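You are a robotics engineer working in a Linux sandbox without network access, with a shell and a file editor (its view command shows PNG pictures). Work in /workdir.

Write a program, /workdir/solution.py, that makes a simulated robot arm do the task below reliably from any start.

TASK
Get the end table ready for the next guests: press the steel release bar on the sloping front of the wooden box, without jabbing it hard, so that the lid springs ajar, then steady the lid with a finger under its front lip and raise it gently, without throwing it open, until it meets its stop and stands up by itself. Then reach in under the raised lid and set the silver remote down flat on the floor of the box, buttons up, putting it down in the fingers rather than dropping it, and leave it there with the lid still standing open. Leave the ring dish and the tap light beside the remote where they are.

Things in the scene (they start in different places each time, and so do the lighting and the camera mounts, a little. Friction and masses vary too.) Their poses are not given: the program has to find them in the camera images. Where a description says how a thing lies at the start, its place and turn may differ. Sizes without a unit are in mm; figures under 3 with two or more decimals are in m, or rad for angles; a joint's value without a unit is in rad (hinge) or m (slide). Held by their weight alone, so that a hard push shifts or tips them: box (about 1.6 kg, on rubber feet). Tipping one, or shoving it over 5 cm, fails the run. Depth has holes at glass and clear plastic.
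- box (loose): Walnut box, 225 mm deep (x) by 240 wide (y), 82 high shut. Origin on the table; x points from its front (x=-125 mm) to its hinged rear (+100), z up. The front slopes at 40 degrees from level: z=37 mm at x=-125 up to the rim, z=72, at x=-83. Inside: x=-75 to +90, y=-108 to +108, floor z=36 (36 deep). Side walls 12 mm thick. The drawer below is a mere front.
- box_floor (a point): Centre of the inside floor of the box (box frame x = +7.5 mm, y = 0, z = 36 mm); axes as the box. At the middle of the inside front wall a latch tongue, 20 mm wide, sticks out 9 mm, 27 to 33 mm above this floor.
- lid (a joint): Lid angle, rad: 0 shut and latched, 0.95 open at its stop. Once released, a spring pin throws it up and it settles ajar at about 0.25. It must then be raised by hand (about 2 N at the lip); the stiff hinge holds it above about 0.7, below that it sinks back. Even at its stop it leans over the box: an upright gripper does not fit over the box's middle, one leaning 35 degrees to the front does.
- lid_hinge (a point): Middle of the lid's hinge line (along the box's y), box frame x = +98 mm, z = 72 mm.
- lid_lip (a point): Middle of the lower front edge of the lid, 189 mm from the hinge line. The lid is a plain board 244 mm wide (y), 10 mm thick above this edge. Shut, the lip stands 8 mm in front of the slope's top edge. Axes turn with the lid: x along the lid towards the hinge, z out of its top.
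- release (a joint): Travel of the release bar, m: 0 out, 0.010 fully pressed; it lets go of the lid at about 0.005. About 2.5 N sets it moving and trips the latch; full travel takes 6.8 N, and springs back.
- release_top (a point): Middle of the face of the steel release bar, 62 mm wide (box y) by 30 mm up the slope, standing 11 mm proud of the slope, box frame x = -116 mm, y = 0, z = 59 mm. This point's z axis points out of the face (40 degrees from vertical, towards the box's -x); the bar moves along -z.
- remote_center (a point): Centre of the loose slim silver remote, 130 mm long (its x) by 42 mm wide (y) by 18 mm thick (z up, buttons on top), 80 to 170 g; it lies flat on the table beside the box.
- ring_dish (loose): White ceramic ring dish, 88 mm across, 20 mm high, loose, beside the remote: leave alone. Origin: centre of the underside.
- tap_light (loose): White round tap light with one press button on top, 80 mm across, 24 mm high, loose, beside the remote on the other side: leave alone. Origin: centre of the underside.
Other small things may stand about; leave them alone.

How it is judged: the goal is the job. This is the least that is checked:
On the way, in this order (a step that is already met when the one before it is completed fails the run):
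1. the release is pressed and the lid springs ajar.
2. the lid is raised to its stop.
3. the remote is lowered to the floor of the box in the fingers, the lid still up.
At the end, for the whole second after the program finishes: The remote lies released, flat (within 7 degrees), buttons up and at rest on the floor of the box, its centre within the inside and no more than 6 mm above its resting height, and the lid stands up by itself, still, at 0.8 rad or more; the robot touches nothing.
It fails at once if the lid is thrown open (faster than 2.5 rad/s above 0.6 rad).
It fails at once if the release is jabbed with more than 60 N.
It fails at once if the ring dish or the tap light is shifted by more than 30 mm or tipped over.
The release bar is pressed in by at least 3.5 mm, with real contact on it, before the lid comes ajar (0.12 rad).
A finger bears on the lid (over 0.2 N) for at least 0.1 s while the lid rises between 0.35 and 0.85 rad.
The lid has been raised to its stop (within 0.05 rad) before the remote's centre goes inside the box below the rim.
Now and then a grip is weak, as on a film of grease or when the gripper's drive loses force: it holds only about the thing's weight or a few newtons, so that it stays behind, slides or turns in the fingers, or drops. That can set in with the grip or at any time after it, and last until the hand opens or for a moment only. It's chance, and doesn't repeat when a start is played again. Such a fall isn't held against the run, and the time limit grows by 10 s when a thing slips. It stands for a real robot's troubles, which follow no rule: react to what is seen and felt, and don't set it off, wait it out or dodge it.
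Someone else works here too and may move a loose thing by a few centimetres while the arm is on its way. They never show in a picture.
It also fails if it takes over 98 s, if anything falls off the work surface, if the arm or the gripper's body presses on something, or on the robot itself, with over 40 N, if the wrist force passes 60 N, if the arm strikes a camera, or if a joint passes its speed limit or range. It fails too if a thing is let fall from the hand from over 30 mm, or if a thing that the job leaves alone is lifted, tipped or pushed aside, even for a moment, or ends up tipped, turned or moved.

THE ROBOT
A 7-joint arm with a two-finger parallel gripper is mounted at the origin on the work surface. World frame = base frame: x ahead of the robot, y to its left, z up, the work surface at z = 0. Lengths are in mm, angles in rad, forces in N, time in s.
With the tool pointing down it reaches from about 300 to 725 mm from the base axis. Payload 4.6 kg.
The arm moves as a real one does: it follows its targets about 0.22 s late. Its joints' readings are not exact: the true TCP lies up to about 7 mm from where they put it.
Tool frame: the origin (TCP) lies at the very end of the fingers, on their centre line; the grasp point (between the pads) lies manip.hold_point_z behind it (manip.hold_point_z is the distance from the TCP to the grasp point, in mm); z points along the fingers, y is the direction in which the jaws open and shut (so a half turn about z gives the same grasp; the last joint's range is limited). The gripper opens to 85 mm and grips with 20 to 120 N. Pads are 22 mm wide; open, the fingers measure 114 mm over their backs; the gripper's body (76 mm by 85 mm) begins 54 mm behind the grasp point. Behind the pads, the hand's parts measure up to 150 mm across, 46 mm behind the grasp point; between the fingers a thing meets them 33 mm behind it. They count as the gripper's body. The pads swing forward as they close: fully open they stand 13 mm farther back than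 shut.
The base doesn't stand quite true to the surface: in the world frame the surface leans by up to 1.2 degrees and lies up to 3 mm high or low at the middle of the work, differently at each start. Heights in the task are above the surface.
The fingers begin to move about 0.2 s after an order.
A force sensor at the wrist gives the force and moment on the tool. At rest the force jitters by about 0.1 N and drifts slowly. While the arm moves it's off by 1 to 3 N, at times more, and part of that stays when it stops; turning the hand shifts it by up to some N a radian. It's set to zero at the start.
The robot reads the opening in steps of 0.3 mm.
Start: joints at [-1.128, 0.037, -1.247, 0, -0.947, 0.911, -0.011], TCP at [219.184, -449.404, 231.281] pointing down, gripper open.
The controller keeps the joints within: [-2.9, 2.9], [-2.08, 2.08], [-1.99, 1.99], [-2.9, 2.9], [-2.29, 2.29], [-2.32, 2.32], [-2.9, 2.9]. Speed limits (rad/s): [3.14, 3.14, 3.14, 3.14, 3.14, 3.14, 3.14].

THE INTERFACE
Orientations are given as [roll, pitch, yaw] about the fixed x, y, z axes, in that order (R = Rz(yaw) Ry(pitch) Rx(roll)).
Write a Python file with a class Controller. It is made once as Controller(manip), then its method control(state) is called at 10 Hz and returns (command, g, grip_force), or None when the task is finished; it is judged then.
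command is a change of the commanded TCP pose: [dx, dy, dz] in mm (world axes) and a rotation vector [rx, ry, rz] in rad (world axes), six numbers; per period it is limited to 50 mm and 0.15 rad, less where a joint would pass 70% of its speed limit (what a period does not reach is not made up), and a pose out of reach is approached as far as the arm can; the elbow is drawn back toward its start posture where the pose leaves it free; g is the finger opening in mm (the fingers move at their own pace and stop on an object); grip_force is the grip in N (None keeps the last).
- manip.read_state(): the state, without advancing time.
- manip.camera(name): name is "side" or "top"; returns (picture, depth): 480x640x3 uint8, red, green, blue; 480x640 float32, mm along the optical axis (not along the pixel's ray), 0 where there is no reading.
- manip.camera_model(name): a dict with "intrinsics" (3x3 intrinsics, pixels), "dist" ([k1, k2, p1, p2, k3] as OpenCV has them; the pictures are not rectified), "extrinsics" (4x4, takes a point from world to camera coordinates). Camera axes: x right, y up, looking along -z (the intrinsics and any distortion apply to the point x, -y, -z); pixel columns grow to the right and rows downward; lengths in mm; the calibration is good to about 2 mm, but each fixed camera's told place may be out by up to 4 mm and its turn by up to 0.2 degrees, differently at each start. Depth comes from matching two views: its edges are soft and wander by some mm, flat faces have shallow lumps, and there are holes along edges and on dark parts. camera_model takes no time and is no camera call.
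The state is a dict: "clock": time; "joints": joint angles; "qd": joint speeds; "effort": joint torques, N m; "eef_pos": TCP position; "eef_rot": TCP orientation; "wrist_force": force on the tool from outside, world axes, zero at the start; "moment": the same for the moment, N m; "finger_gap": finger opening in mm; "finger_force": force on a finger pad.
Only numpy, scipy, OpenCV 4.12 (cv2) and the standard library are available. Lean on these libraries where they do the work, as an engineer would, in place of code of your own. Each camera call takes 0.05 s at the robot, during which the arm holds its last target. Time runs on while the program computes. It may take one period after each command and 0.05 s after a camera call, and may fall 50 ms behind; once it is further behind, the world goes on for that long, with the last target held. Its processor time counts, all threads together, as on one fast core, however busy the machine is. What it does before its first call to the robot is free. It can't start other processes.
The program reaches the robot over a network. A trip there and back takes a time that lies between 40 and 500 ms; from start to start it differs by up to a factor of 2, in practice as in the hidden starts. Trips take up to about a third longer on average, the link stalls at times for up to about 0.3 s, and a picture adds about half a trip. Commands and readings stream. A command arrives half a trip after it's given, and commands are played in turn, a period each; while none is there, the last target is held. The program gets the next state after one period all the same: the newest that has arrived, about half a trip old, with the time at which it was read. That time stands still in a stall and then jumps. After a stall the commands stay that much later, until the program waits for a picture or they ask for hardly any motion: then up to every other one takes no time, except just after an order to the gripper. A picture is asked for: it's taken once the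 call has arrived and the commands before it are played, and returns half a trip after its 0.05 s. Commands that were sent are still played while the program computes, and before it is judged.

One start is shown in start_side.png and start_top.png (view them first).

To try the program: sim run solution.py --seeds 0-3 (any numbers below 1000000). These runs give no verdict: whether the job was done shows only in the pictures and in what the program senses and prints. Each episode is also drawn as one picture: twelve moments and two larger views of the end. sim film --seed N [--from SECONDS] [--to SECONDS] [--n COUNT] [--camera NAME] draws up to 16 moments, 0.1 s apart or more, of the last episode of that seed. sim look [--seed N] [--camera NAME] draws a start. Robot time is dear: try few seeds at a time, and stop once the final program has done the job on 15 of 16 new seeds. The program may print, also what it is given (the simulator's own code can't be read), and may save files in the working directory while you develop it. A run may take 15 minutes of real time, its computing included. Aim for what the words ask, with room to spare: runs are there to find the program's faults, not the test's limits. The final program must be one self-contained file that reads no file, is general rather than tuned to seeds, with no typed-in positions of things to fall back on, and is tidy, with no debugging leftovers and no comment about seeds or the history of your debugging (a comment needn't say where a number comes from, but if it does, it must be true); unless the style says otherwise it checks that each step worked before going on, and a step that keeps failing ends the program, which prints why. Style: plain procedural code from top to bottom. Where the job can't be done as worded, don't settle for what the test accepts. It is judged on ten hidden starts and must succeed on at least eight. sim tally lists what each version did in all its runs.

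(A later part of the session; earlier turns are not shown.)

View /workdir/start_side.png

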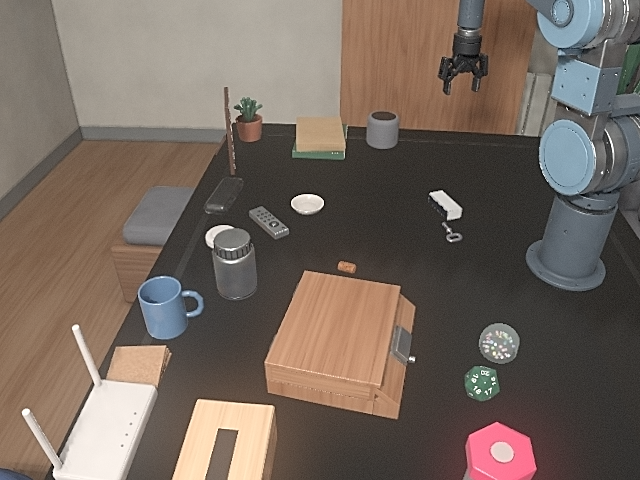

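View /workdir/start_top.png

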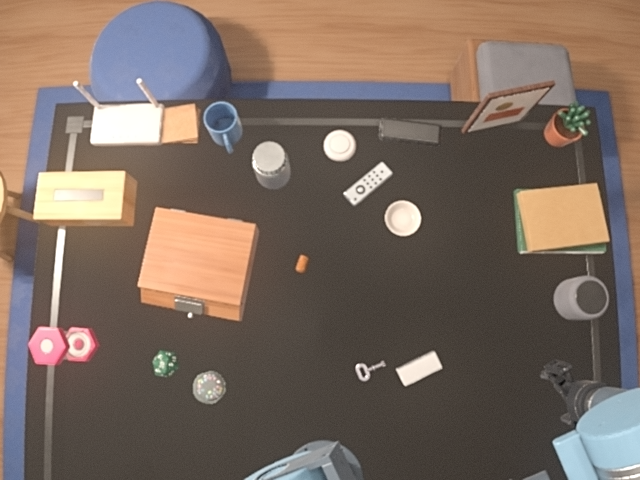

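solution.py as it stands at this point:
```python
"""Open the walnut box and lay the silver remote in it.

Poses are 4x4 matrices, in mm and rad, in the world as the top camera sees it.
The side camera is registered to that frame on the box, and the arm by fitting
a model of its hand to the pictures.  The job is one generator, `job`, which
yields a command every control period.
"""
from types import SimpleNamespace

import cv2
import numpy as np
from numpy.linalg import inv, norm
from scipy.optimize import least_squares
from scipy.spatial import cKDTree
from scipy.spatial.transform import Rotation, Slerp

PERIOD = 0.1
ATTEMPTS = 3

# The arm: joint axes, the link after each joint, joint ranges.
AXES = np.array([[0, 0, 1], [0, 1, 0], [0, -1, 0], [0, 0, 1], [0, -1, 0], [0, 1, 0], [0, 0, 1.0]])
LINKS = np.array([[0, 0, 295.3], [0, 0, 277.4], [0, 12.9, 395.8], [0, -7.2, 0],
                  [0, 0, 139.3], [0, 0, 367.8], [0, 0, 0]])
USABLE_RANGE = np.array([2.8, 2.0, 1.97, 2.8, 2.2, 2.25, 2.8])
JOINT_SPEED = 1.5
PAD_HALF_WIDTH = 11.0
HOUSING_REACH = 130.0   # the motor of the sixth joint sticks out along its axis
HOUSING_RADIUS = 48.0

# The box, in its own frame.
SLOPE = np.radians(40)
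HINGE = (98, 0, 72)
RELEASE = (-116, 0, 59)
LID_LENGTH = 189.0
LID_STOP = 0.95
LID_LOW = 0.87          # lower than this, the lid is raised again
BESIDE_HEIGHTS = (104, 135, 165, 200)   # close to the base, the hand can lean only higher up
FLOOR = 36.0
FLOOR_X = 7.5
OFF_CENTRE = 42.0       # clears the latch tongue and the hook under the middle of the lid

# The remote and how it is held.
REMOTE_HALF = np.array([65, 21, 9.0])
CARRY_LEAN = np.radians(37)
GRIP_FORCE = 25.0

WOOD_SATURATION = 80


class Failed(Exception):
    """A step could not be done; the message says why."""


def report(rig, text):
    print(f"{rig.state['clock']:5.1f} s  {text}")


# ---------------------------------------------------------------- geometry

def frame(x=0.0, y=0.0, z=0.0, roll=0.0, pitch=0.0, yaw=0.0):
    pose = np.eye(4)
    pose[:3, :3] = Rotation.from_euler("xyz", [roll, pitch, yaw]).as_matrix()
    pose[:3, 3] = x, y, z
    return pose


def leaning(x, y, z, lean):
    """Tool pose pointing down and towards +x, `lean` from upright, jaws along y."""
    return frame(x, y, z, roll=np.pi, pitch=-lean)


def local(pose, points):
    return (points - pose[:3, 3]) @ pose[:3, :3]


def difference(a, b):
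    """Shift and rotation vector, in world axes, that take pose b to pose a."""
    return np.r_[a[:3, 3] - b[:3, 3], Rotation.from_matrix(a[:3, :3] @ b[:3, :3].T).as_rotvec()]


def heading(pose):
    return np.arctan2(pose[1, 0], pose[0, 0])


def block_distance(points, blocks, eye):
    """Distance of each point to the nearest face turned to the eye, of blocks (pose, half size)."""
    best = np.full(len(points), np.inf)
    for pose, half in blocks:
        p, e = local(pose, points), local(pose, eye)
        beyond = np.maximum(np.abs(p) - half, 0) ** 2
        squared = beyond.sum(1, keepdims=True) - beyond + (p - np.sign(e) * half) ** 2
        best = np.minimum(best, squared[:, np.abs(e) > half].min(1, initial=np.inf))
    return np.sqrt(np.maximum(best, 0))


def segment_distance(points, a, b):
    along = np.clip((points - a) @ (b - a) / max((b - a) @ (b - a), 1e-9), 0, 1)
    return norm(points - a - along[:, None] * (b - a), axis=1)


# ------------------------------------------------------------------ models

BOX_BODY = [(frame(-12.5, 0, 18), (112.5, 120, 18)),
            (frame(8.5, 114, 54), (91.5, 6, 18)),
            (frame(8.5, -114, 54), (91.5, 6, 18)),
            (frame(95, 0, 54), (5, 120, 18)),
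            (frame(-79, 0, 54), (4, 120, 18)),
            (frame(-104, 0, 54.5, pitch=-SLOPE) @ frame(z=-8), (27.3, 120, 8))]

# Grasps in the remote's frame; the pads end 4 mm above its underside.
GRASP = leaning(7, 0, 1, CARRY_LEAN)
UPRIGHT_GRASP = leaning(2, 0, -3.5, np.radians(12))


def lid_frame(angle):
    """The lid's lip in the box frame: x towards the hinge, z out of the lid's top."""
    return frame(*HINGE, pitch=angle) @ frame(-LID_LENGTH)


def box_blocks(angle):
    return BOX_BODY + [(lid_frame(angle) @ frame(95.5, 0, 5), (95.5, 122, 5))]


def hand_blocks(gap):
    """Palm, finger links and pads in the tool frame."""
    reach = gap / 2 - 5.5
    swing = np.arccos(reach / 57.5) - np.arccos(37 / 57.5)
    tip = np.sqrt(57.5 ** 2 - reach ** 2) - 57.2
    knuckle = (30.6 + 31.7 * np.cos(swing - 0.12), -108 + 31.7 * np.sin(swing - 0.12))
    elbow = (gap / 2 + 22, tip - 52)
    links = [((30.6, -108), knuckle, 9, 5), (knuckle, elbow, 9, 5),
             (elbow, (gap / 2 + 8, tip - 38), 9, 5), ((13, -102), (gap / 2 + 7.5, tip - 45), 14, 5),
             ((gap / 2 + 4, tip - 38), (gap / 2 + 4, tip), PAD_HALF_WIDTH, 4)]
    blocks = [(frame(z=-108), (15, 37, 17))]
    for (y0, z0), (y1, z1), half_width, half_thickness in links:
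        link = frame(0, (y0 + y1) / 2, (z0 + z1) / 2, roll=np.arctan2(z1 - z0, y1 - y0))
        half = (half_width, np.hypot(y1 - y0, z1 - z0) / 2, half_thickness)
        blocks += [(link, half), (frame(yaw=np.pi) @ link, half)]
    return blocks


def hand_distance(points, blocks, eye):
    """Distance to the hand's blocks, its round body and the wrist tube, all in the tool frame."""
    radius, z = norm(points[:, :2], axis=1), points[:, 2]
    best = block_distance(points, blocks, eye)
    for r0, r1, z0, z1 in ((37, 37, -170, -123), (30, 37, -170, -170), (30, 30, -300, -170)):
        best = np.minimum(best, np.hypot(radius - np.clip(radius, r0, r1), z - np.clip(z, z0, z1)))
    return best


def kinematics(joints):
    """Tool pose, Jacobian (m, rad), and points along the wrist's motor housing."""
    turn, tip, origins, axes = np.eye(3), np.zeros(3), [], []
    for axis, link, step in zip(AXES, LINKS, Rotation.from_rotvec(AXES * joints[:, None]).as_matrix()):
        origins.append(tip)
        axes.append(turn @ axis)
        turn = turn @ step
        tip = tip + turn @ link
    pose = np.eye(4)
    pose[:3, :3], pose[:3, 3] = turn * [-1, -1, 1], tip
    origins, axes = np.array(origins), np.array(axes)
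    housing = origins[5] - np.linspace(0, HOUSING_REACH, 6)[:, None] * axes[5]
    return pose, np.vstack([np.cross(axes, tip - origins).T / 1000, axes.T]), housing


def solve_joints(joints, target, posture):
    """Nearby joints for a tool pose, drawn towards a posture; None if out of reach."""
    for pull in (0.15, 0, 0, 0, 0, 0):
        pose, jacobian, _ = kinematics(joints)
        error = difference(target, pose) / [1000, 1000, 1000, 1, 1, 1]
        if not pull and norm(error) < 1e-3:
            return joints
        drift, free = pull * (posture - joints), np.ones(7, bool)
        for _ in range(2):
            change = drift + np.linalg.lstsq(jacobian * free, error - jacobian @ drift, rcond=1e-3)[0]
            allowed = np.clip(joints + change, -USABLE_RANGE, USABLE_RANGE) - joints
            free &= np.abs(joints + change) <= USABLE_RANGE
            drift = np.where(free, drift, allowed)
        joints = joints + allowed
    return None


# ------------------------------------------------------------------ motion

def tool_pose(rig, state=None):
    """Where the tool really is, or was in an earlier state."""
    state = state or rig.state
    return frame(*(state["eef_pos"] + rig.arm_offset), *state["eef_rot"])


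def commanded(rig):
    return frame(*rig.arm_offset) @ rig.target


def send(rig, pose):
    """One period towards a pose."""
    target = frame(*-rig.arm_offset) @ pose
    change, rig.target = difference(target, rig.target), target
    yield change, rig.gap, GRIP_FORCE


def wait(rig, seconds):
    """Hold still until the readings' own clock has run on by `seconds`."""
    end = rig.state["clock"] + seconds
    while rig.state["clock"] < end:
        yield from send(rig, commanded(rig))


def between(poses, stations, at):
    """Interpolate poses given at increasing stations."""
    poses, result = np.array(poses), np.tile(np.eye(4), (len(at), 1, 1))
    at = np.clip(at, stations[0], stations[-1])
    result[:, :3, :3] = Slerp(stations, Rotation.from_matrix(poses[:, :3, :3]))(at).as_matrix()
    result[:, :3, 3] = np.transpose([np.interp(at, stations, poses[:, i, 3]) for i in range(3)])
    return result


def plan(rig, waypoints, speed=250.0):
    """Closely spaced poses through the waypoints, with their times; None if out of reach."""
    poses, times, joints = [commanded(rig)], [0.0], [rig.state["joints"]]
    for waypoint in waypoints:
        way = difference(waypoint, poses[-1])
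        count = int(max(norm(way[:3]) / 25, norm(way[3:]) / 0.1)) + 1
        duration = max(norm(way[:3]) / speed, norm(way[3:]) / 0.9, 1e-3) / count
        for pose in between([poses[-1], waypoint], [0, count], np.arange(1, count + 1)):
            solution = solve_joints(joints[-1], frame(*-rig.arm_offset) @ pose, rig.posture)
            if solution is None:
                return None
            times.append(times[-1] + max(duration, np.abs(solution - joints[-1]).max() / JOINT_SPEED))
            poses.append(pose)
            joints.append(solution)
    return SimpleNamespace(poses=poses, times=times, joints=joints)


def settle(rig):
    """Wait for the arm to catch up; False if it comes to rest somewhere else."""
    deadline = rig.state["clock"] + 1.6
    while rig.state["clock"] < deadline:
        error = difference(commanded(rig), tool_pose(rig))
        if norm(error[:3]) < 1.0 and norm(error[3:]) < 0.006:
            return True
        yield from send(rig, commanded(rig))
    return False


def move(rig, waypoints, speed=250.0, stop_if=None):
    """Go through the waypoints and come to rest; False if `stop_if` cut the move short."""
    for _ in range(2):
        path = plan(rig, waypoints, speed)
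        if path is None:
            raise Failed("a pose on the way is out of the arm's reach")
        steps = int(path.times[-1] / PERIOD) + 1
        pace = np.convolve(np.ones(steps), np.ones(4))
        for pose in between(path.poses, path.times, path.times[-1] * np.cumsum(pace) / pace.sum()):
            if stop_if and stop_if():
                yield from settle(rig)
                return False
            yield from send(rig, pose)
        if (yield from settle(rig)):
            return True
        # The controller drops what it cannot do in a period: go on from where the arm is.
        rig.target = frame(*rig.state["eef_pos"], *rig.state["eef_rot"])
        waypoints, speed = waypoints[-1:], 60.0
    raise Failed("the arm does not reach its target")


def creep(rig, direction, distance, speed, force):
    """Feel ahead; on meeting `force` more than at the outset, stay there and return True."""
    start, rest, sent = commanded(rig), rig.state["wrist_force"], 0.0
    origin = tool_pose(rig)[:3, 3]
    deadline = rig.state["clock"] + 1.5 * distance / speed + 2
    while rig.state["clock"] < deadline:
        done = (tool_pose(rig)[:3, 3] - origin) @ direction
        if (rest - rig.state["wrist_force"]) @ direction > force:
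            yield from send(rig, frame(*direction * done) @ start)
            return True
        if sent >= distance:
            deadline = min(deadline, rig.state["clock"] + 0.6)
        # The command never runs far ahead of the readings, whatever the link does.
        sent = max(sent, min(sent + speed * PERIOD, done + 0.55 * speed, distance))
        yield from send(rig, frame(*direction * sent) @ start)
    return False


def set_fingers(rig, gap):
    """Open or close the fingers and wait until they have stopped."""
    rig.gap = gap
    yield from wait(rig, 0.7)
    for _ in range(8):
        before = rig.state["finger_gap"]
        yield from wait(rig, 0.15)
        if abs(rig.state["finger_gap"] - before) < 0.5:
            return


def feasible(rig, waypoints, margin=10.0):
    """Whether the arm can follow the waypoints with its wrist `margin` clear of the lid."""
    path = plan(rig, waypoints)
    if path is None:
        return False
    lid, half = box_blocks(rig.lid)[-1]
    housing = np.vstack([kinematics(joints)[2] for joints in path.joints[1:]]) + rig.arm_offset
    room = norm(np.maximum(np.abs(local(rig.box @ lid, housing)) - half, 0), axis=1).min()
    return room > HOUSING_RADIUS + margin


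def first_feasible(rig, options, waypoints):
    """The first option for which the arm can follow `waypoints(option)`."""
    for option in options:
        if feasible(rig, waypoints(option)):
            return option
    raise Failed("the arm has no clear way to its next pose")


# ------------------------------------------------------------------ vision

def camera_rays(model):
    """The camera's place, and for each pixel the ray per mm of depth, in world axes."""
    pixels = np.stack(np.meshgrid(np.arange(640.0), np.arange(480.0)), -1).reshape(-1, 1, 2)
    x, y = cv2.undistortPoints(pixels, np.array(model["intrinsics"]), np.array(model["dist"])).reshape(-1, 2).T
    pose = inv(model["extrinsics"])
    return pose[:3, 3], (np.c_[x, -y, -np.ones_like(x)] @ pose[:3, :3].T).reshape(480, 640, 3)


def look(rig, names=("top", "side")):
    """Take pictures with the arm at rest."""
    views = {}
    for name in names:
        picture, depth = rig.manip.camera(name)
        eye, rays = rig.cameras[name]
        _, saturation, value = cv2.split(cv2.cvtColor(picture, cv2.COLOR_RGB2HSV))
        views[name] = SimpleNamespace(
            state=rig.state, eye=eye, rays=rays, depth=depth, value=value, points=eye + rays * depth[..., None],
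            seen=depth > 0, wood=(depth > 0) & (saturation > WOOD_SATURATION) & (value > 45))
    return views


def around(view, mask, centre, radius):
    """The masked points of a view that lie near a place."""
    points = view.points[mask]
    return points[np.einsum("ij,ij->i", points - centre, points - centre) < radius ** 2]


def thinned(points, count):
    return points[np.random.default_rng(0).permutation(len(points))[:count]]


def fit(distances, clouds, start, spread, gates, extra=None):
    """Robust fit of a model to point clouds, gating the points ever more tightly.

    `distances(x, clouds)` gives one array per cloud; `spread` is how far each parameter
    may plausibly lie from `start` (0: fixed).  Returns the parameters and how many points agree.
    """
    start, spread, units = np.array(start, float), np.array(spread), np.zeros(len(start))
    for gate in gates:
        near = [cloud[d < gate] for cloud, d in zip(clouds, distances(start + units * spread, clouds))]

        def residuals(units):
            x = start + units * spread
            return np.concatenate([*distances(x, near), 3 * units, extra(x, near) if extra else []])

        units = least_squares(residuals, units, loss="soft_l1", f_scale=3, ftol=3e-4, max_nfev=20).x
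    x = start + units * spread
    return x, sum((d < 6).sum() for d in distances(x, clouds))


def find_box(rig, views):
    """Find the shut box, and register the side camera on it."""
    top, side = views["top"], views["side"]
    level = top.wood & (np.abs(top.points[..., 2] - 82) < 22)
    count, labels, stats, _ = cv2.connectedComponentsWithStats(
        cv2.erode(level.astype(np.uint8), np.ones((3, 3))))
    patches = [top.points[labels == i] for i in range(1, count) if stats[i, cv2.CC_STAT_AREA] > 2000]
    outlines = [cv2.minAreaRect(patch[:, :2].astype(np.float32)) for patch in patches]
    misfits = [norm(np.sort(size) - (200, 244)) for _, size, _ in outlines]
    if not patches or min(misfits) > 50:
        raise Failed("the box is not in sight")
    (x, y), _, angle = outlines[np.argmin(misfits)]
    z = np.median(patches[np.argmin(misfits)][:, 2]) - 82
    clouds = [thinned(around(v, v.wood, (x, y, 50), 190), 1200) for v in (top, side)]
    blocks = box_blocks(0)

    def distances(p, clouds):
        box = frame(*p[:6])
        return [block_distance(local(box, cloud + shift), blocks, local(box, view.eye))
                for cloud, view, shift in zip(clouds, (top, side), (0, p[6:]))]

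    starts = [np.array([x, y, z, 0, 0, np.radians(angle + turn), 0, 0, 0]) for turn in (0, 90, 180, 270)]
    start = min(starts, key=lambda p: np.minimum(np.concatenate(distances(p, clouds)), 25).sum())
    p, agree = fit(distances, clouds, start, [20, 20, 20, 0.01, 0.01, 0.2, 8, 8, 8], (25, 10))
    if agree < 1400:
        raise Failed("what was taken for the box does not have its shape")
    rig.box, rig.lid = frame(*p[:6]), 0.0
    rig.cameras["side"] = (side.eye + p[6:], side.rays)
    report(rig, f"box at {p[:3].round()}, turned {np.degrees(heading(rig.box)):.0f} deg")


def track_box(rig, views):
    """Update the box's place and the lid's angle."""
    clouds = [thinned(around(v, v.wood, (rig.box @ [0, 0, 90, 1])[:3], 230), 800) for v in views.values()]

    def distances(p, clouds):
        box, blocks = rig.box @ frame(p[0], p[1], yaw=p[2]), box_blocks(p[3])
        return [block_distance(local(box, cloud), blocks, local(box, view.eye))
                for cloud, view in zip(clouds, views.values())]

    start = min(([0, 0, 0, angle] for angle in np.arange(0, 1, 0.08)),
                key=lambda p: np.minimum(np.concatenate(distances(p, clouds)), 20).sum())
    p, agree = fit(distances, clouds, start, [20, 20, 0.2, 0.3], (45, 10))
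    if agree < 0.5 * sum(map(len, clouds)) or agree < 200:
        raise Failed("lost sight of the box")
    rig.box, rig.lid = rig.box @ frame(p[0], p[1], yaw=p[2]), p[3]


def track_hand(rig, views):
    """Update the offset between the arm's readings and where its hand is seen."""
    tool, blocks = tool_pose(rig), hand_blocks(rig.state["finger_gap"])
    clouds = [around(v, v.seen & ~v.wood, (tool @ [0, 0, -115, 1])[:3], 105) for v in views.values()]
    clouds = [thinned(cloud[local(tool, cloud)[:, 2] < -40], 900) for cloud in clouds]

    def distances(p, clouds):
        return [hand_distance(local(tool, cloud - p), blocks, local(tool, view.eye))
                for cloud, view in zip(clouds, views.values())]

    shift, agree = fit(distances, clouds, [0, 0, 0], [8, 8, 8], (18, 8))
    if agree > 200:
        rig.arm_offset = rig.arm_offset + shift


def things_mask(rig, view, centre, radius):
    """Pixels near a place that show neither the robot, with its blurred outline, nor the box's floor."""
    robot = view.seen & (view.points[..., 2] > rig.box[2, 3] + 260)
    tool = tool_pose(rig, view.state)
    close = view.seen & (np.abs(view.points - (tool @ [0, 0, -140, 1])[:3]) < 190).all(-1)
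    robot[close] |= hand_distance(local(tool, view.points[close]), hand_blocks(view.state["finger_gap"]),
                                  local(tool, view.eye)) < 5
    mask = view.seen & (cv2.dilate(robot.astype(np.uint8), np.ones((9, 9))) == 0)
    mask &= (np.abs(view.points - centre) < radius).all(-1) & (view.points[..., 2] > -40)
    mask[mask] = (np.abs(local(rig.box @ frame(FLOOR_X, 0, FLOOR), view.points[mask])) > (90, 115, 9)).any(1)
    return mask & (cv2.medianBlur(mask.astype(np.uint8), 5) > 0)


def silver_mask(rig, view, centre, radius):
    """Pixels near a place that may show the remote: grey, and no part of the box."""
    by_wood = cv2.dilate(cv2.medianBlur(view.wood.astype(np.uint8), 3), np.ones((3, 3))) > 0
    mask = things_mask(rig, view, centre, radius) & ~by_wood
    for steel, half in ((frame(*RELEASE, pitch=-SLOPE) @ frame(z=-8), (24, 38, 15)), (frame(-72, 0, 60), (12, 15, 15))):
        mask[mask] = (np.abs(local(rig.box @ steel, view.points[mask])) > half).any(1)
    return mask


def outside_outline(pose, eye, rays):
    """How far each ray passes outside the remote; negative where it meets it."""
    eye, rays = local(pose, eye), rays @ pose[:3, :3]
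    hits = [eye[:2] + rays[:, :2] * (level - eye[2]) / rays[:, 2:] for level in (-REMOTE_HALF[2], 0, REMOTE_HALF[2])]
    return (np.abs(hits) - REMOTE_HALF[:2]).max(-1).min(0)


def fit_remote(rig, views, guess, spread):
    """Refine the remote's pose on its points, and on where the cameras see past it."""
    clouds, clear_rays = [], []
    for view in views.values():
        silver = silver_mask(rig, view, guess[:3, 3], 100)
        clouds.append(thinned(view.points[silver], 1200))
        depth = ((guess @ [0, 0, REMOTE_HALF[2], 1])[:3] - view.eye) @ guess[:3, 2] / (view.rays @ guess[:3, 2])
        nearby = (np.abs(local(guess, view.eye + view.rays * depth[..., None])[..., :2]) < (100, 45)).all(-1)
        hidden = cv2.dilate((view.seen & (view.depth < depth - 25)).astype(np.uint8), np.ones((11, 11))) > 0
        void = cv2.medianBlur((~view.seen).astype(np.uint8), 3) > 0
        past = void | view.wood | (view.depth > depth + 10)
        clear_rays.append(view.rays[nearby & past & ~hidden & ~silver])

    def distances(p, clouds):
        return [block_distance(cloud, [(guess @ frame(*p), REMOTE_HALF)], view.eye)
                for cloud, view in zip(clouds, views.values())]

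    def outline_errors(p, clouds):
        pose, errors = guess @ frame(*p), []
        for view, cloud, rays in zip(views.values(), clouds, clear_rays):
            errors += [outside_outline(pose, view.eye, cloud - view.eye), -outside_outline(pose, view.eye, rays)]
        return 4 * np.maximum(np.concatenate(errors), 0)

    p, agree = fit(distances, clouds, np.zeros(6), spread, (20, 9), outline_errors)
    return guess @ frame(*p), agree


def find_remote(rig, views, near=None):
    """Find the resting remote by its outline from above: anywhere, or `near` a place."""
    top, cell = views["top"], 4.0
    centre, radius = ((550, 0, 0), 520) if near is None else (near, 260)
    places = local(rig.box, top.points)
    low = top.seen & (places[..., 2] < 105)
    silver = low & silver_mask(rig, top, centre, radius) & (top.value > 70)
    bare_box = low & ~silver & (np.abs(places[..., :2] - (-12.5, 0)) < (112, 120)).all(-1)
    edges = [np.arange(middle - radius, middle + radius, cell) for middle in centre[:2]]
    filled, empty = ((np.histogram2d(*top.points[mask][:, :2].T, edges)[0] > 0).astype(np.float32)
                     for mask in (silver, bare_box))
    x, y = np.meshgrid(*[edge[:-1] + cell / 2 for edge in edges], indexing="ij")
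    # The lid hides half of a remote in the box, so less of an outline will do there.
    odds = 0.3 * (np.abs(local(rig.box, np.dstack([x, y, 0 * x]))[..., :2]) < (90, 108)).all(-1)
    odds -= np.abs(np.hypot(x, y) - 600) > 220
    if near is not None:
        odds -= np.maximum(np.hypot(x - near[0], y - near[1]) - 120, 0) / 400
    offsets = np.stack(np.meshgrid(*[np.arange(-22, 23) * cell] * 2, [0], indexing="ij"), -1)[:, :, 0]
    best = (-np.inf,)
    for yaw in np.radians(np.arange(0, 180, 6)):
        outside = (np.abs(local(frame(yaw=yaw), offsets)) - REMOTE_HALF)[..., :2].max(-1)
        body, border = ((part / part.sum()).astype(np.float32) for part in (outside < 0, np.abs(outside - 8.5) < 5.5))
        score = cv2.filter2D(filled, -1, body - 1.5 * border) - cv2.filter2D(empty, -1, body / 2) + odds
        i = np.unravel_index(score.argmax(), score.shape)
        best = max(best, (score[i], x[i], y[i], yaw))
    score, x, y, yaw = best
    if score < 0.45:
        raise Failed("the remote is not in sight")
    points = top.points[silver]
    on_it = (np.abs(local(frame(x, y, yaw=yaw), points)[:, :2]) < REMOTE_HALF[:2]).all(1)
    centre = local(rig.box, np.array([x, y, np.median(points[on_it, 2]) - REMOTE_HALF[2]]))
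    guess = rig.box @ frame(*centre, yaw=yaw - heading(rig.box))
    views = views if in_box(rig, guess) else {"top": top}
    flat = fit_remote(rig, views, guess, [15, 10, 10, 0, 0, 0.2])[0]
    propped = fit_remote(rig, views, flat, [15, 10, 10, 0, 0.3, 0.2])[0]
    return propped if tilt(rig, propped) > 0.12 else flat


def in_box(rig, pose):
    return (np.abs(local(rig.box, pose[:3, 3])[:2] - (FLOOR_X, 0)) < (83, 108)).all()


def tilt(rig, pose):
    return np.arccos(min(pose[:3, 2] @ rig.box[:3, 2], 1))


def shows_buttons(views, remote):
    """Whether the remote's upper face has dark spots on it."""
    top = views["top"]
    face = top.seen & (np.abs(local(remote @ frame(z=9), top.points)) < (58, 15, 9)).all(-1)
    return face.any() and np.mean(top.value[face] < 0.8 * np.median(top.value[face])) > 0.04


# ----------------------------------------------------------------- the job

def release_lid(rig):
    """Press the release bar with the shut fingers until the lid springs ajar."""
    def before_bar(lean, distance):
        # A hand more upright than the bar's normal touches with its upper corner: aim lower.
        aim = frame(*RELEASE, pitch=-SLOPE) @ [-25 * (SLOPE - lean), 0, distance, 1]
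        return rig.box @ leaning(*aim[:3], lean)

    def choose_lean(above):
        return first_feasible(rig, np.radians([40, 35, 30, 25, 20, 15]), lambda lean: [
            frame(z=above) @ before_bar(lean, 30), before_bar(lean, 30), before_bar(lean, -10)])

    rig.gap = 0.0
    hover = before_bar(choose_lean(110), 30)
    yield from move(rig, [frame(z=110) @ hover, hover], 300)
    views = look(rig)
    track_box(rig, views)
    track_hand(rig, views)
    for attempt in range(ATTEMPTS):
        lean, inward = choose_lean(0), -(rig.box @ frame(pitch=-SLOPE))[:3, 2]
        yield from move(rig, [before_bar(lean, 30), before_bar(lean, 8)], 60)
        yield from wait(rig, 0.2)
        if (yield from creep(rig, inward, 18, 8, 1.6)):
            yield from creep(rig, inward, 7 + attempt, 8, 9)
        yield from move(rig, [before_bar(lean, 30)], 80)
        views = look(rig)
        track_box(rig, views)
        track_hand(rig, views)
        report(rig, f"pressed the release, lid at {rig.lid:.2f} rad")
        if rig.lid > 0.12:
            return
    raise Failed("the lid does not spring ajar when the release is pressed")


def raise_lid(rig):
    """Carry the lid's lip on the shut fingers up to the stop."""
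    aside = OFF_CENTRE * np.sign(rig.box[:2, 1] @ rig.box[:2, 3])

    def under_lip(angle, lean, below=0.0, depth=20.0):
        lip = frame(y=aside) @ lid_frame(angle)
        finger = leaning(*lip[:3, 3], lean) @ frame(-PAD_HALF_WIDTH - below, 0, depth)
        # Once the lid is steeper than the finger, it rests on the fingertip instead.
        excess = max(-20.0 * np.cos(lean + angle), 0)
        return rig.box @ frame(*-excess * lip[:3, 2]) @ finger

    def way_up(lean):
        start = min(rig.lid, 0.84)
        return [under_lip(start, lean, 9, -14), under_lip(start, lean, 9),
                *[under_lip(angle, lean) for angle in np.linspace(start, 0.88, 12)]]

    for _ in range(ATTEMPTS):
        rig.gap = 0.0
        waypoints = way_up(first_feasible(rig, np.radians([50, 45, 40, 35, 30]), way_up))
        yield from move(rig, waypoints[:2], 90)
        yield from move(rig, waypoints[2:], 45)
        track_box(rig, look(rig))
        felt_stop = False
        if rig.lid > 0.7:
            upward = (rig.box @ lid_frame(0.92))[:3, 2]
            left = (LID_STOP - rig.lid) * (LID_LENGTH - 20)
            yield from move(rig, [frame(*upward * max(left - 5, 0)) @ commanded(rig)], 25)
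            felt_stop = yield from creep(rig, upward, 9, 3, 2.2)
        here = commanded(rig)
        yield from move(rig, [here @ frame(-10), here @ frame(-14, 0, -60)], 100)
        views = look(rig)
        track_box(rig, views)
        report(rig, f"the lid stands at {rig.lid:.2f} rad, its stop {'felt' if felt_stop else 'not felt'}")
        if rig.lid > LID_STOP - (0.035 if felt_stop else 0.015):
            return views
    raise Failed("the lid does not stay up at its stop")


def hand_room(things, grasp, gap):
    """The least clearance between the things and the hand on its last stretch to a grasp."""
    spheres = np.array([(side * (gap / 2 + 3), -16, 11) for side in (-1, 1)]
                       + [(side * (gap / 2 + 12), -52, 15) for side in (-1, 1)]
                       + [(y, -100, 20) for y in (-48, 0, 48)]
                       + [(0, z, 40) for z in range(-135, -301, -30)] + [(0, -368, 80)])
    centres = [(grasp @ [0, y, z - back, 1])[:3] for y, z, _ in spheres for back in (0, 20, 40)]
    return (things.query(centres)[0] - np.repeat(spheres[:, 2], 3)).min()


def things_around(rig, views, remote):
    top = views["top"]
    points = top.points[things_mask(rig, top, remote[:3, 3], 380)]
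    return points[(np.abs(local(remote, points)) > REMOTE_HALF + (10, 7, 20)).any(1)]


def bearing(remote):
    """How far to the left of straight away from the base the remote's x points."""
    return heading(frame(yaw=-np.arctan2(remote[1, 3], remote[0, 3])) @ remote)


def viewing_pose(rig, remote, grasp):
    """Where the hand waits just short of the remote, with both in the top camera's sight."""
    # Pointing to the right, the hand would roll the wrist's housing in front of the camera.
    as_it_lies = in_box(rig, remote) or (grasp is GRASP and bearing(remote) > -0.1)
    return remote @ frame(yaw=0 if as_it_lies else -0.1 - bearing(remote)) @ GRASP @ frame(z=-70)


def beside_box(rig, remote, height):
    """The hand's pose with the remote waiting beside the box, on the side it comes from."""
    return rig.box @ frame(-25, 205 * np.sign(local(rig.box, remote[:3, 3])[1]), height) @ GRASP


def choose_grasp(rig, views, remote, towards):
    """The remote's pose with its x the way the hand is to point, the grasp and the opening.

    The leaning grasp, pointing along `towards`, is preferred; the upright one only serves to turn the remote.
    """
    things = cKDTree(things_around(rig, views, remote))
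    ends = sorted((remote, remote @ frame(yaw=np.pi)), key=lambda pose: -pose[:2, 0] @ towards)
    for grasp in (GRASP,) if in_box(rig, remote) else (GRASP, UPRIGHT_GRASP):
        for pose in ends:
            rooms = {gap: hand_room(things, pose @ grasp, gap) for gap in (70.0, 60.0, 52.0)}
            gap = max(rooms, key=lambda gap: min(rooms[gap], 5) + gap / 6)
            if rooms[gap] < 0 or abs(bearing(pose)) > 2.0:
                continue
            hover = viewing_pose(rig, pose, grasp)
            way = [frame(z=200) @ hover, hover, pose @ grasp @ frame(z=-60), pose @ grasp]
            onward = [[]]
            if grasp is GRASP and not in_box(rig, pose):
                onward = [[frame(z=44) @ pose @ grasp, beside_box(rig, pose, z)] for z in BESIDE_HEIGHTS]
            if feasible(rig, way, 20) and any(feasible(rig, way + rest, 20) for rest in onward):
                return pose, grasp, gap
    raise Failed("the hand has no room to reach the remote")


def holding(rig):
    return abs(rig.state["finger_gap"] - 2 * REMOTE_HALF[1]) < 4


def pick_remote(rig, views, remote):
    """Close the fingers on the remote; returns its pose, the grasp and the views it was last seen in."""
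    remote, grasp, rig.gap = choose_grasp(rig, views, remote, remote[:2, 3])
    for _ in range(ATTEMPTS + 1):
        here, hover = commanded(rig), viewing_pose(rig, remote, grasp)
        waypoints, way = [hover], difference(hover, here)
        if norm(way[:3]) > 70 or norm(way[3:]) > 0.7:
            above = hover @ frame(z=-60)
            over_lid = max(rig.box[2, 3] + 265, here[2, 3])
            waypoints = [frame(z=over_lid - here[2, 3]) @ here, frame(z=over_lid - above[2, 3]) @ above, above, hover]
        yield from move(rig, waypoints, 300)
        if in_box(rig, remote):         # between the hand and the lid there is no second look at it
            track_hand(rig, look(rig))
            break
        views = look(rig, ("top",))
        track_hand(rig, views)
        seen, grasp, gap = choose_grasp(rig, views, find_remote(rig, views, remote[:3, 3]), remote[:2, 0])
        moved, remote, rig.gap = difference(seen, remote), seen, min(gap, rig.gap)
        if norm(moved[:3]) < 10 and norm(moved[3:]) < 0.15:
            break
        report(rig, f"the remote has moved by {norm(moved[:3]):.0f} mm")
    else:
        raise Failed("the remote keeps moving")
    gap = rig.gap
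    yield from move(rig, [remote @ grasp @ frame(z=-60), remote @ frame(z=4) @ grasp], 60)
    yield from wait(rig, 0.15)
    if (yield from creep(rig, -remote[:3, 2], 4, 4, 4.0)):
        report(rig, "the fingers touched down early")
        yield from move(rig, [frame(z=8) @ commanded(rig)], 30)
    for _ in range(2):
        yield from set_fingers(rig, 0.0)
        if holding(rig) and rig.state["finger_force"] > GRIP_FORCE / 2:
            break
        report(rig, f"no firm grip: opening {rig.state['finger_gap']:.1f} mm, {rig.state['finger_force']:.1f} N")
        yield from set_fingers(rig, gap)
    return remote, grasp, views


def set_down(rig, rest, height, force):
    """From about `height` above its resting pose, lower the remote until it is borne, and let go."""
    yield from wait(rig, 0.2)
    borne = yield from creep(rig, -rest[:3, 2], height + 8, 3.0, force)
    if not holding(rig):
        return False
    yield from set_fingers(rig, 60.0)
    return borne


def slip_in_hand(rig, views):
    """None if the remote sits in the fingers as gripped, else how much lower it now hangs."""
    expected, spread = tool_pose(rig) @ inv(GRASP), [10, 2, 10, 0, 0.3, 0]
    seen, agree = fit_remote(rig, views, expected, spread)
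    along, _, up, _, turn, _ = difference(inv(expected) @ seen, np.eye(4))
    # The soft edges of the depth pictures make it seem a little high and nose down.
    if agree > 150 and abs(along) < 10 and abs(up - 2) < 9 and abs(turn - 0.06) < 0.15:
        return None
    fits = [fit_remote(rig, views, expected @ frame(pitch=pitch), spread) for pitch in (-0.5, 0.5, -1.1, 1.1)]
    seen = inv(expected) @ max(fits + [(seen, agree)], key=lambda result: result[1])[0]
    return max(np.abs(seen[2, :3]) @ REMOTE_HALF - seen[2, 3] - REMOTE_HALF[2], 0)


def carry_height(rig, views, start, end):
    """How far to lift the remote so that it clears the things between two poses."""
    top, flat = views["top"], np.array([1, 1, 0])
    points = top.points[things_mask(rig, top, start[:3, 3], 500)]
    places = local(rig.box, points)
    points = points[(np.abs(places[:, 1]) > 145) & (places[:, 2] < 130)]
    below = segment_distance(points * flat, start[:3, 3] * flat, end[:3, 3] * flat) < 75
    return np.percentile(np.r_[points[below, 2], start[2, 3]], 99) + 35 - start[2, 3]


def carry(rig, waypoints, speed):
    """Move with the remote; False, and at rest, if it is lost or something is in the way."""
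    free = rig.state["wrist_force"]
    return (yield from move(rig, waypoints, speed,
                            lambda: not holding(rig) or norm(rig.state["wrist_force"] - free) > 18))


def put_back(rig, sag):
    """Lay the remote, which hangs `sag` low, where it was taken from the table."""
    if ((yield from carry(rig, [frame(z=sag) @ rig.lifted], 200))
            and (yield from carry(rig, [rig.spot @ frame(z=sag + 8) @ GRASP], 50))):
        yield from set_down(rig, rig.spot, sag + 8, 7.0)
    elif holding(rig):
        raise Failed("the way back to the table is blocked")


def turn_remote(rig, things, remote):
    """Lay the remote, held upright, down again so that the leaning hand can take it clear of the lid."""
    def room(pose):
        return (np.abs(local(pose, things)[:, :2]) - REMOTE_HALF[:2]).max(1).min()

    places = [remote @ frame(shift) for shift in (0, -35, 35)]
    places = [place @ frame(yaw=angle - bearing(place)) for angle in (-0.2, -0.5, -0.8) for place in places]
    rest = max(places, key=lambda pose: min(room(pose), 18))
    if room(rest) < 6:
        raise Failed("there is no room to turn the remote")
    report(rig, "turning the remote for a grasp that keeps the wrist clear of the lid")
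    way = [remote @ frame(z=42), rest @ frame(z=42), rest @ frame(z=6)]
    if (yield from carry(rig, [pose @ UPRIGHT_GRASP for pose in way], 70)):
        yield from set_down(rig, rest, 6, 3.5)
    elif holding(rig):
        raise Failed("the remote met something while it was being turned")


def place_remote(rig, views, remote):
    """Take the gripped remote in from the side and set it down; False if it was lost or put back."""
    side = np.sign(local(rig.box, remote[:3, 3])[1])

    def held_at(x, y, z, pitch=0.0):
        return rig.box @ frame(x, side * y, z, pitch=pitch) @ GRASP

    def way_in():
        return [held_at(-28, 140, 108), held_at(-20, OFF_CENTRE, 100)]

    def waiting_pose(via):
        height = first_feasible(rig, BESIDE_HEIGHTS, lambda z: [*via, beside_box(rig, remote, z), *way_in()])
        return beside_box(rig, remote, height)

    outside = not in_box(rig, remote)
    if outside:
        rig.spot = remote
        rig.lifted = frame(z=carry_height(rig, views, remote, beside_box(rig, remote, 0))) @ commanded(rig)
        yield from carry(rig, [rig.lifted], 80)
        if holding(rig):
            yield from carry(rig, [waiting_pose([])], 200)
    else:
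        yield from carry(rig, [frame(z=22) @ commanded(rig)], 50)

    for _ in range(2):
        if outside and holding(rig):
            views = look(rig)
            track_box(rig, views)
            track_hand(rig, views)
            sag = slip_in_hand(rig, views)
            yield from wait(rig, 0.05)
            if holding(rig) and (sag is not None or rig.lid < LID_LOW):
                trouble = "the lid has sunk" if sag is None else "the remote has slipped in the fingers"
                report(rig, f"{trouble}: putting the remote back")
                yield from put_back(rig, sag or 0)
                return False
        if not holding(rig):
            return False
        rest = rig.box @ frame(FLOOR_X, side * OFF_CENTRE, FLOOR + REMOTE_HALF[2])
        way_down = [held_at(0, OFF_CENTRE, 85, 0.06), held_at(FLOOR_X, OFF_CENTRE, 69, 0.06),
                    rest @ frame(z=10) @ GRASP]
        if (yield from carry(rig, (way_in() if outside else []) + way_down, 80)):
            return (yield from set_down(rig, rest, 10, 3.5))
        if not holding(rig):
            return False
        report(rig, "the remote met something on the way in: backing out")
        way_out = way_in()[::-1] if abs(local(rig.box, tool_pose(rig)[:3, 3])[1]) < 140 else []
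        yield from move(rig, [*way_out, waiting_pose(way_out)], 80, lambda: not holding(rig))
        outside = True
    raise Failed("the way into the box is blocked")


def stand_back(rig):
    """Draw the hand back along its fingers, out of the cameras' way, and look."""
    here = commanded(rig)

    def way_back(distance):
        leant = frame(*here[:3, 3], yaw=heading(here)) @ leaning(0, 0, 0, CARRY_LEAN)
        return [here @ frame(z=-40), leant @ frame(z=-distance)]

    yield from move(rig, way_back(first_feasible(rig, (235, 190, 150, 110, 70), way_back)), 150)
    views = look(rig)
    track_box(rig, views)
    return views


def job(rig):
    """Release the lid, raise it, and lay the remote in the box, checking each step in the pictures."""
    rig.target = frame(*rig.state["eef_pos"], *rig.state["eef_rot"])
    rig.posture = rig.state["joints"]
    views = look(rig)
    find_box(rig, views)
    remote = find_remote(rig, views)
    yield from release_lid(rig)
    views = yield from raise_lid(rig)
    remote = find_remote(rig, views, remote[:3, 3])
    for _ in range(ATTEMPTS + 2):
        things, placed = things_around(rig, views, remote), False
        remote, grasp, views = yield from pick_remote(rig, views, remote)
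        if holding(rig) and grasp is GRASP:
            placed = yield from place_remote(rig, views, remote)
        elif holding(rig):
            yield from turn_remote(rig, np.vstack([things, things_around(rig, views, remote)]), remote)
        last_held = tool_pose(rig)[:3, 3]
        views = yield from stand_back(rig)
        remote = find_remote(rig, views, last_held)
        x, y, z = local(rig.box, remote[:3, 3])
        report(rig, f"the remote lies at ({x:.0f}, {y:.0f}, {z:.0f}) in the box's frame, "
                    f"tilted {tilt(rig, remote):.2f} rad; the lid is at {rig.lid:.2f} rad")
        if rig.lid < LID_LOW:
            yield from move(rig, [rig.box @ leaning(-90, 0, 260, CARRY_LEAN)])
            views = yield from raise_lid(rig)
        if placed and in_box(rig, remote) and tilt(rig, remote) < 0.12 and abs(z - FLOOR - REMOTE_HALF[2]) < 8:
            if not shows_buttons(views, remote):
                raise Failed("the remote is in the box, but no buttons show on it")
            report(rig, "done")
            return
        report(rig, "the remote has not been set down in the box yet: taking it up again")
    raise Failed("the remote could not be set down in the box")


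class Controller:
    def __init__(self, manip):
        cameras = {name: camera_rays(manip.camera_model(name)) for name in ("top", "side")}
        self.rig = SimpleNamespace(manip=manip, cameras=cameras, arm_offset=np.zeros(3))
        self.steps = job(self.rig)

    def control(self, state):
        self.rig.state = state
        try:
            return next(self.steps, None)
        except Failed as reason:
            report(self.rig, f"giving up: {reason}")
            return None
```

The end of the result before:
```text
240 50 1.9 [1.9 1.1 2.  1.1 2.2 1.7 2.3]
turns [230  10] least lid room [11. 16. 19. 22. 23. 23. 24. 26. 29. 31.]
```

```bash
cd /workdir; python3 - <<'E'
s=open('solution.py').read()
def rep(a,b):
    global s
    assert s.count(a)==1,a
    s=s.replace(a,b)
rep("def choose_grasp(rig, views, remote, towards):","def choose_grasp(rig, views, remote, towards, grasps):")
rep('''    The leaning grasp, pointing along `towards`, is preferred; the upright one only serves to turn the remote.''','''    The earlier of the `grasps`, and pointing along `towards`, are preferred.''')
rep("    for grasp in (GRASP,) if in_box(rig, remote) else (GRASP, UPRIGHT_GRASP):","    for grasp in grasps:")
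rep("    remote, grasp, rig.gap = choose_grasp(rig, views, remote, remote[:2, 3])\n","""    grasps = [GRASP] if in_box(rig, remote) else [GRASP, UPRIGHT_GRASP]
    remote, grasp, rig.gap = choose_grasp(rig, views, remote, remote[:2, 3], grasps)
""")
rep("        seen, grasp, gap = choose_grasp(rig, views, find_remote(rig, views, remote[:3, 3]), remote[:2, 0])\n",
"""        seen, grasp, gap = choose_grasp(rig, views, find_remote(rig, views, remote[:3, 3]), remote[:2, 0],
                                        grasps if grasp is GRASP else [grasp])
""")
rep("UPRIGHT_GRASP = leaning(2, 0, -3.5, np.radians(12))","UPRIGHT_GRASP = leaning(2, 0, -3.5, np.radians(12))     # only for turning the remote on the table")
open('solution.py','w').write(s)
E
sim run solution.py --seeds 209; sim run solution.py --seeds 5
```

```text
seed 209: ran (69.47 s, 4.94 s of it while the program computed)
  peaks (forces smoothed over 0.04 s; joint_speed as a share of its limit): {'wrist_N': 11.05, 'joint_speed': 0.44}
  printed:
      0.5 s  box at [ 497. -224.    2.], turned -11 deg
     11.6 s  pressed the release, lid at 0.24 rad
     22.5 s  the lid stands at 0.93 rad, its stop felt
     33.6 s  no firm grip: opening 41.9 mm, 5.4 N
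     35.4 s  turning the remote for a grasp that keeps the wrist clear of the lid
     43.2 s  the remote lies at (29, 425, 3) in the box's frame, tilted 0.00 rad; the lid is at 0.94 rad
     43.2 s  the remote has not been set down in the box yet: taking it up again
     67.2 s  the remote lies at (12, 48, 43) in the box's frame, tilted 0.00 rad; the lid is at 0.94 rad
     67.2 s  done
seed 209 drawn, picture: /workdir/pics/film_53_209.png
1 run
seed 5: ran (59.19 s, 4.29 s of it while the program computed)
  peaks (forces smoothed over 0.04 s; joint_speed as a share of its limit): {'wrist_N': 12.07, 'joint_speed': 0.48}
  printed:
      0.1 s  box at [ 508. -291.  -13.], turned -4 deg
     12.2 s  pressed the release, lid at 0.24 rad
     24.2 s  the lid stands at 0.95 rad, its stop felt
     37.5 s  no firm grip: opening 41.9 mm, 2.2 N
     56.6 s  the remote lies at (9, 41, 43) in the box's frame, tilted 0.00 rad; the lid is at 0.94 rad
     56.6 s  done
seed 5 drawn, picture: /workdir/pics/film_54_5.png
1 run
```

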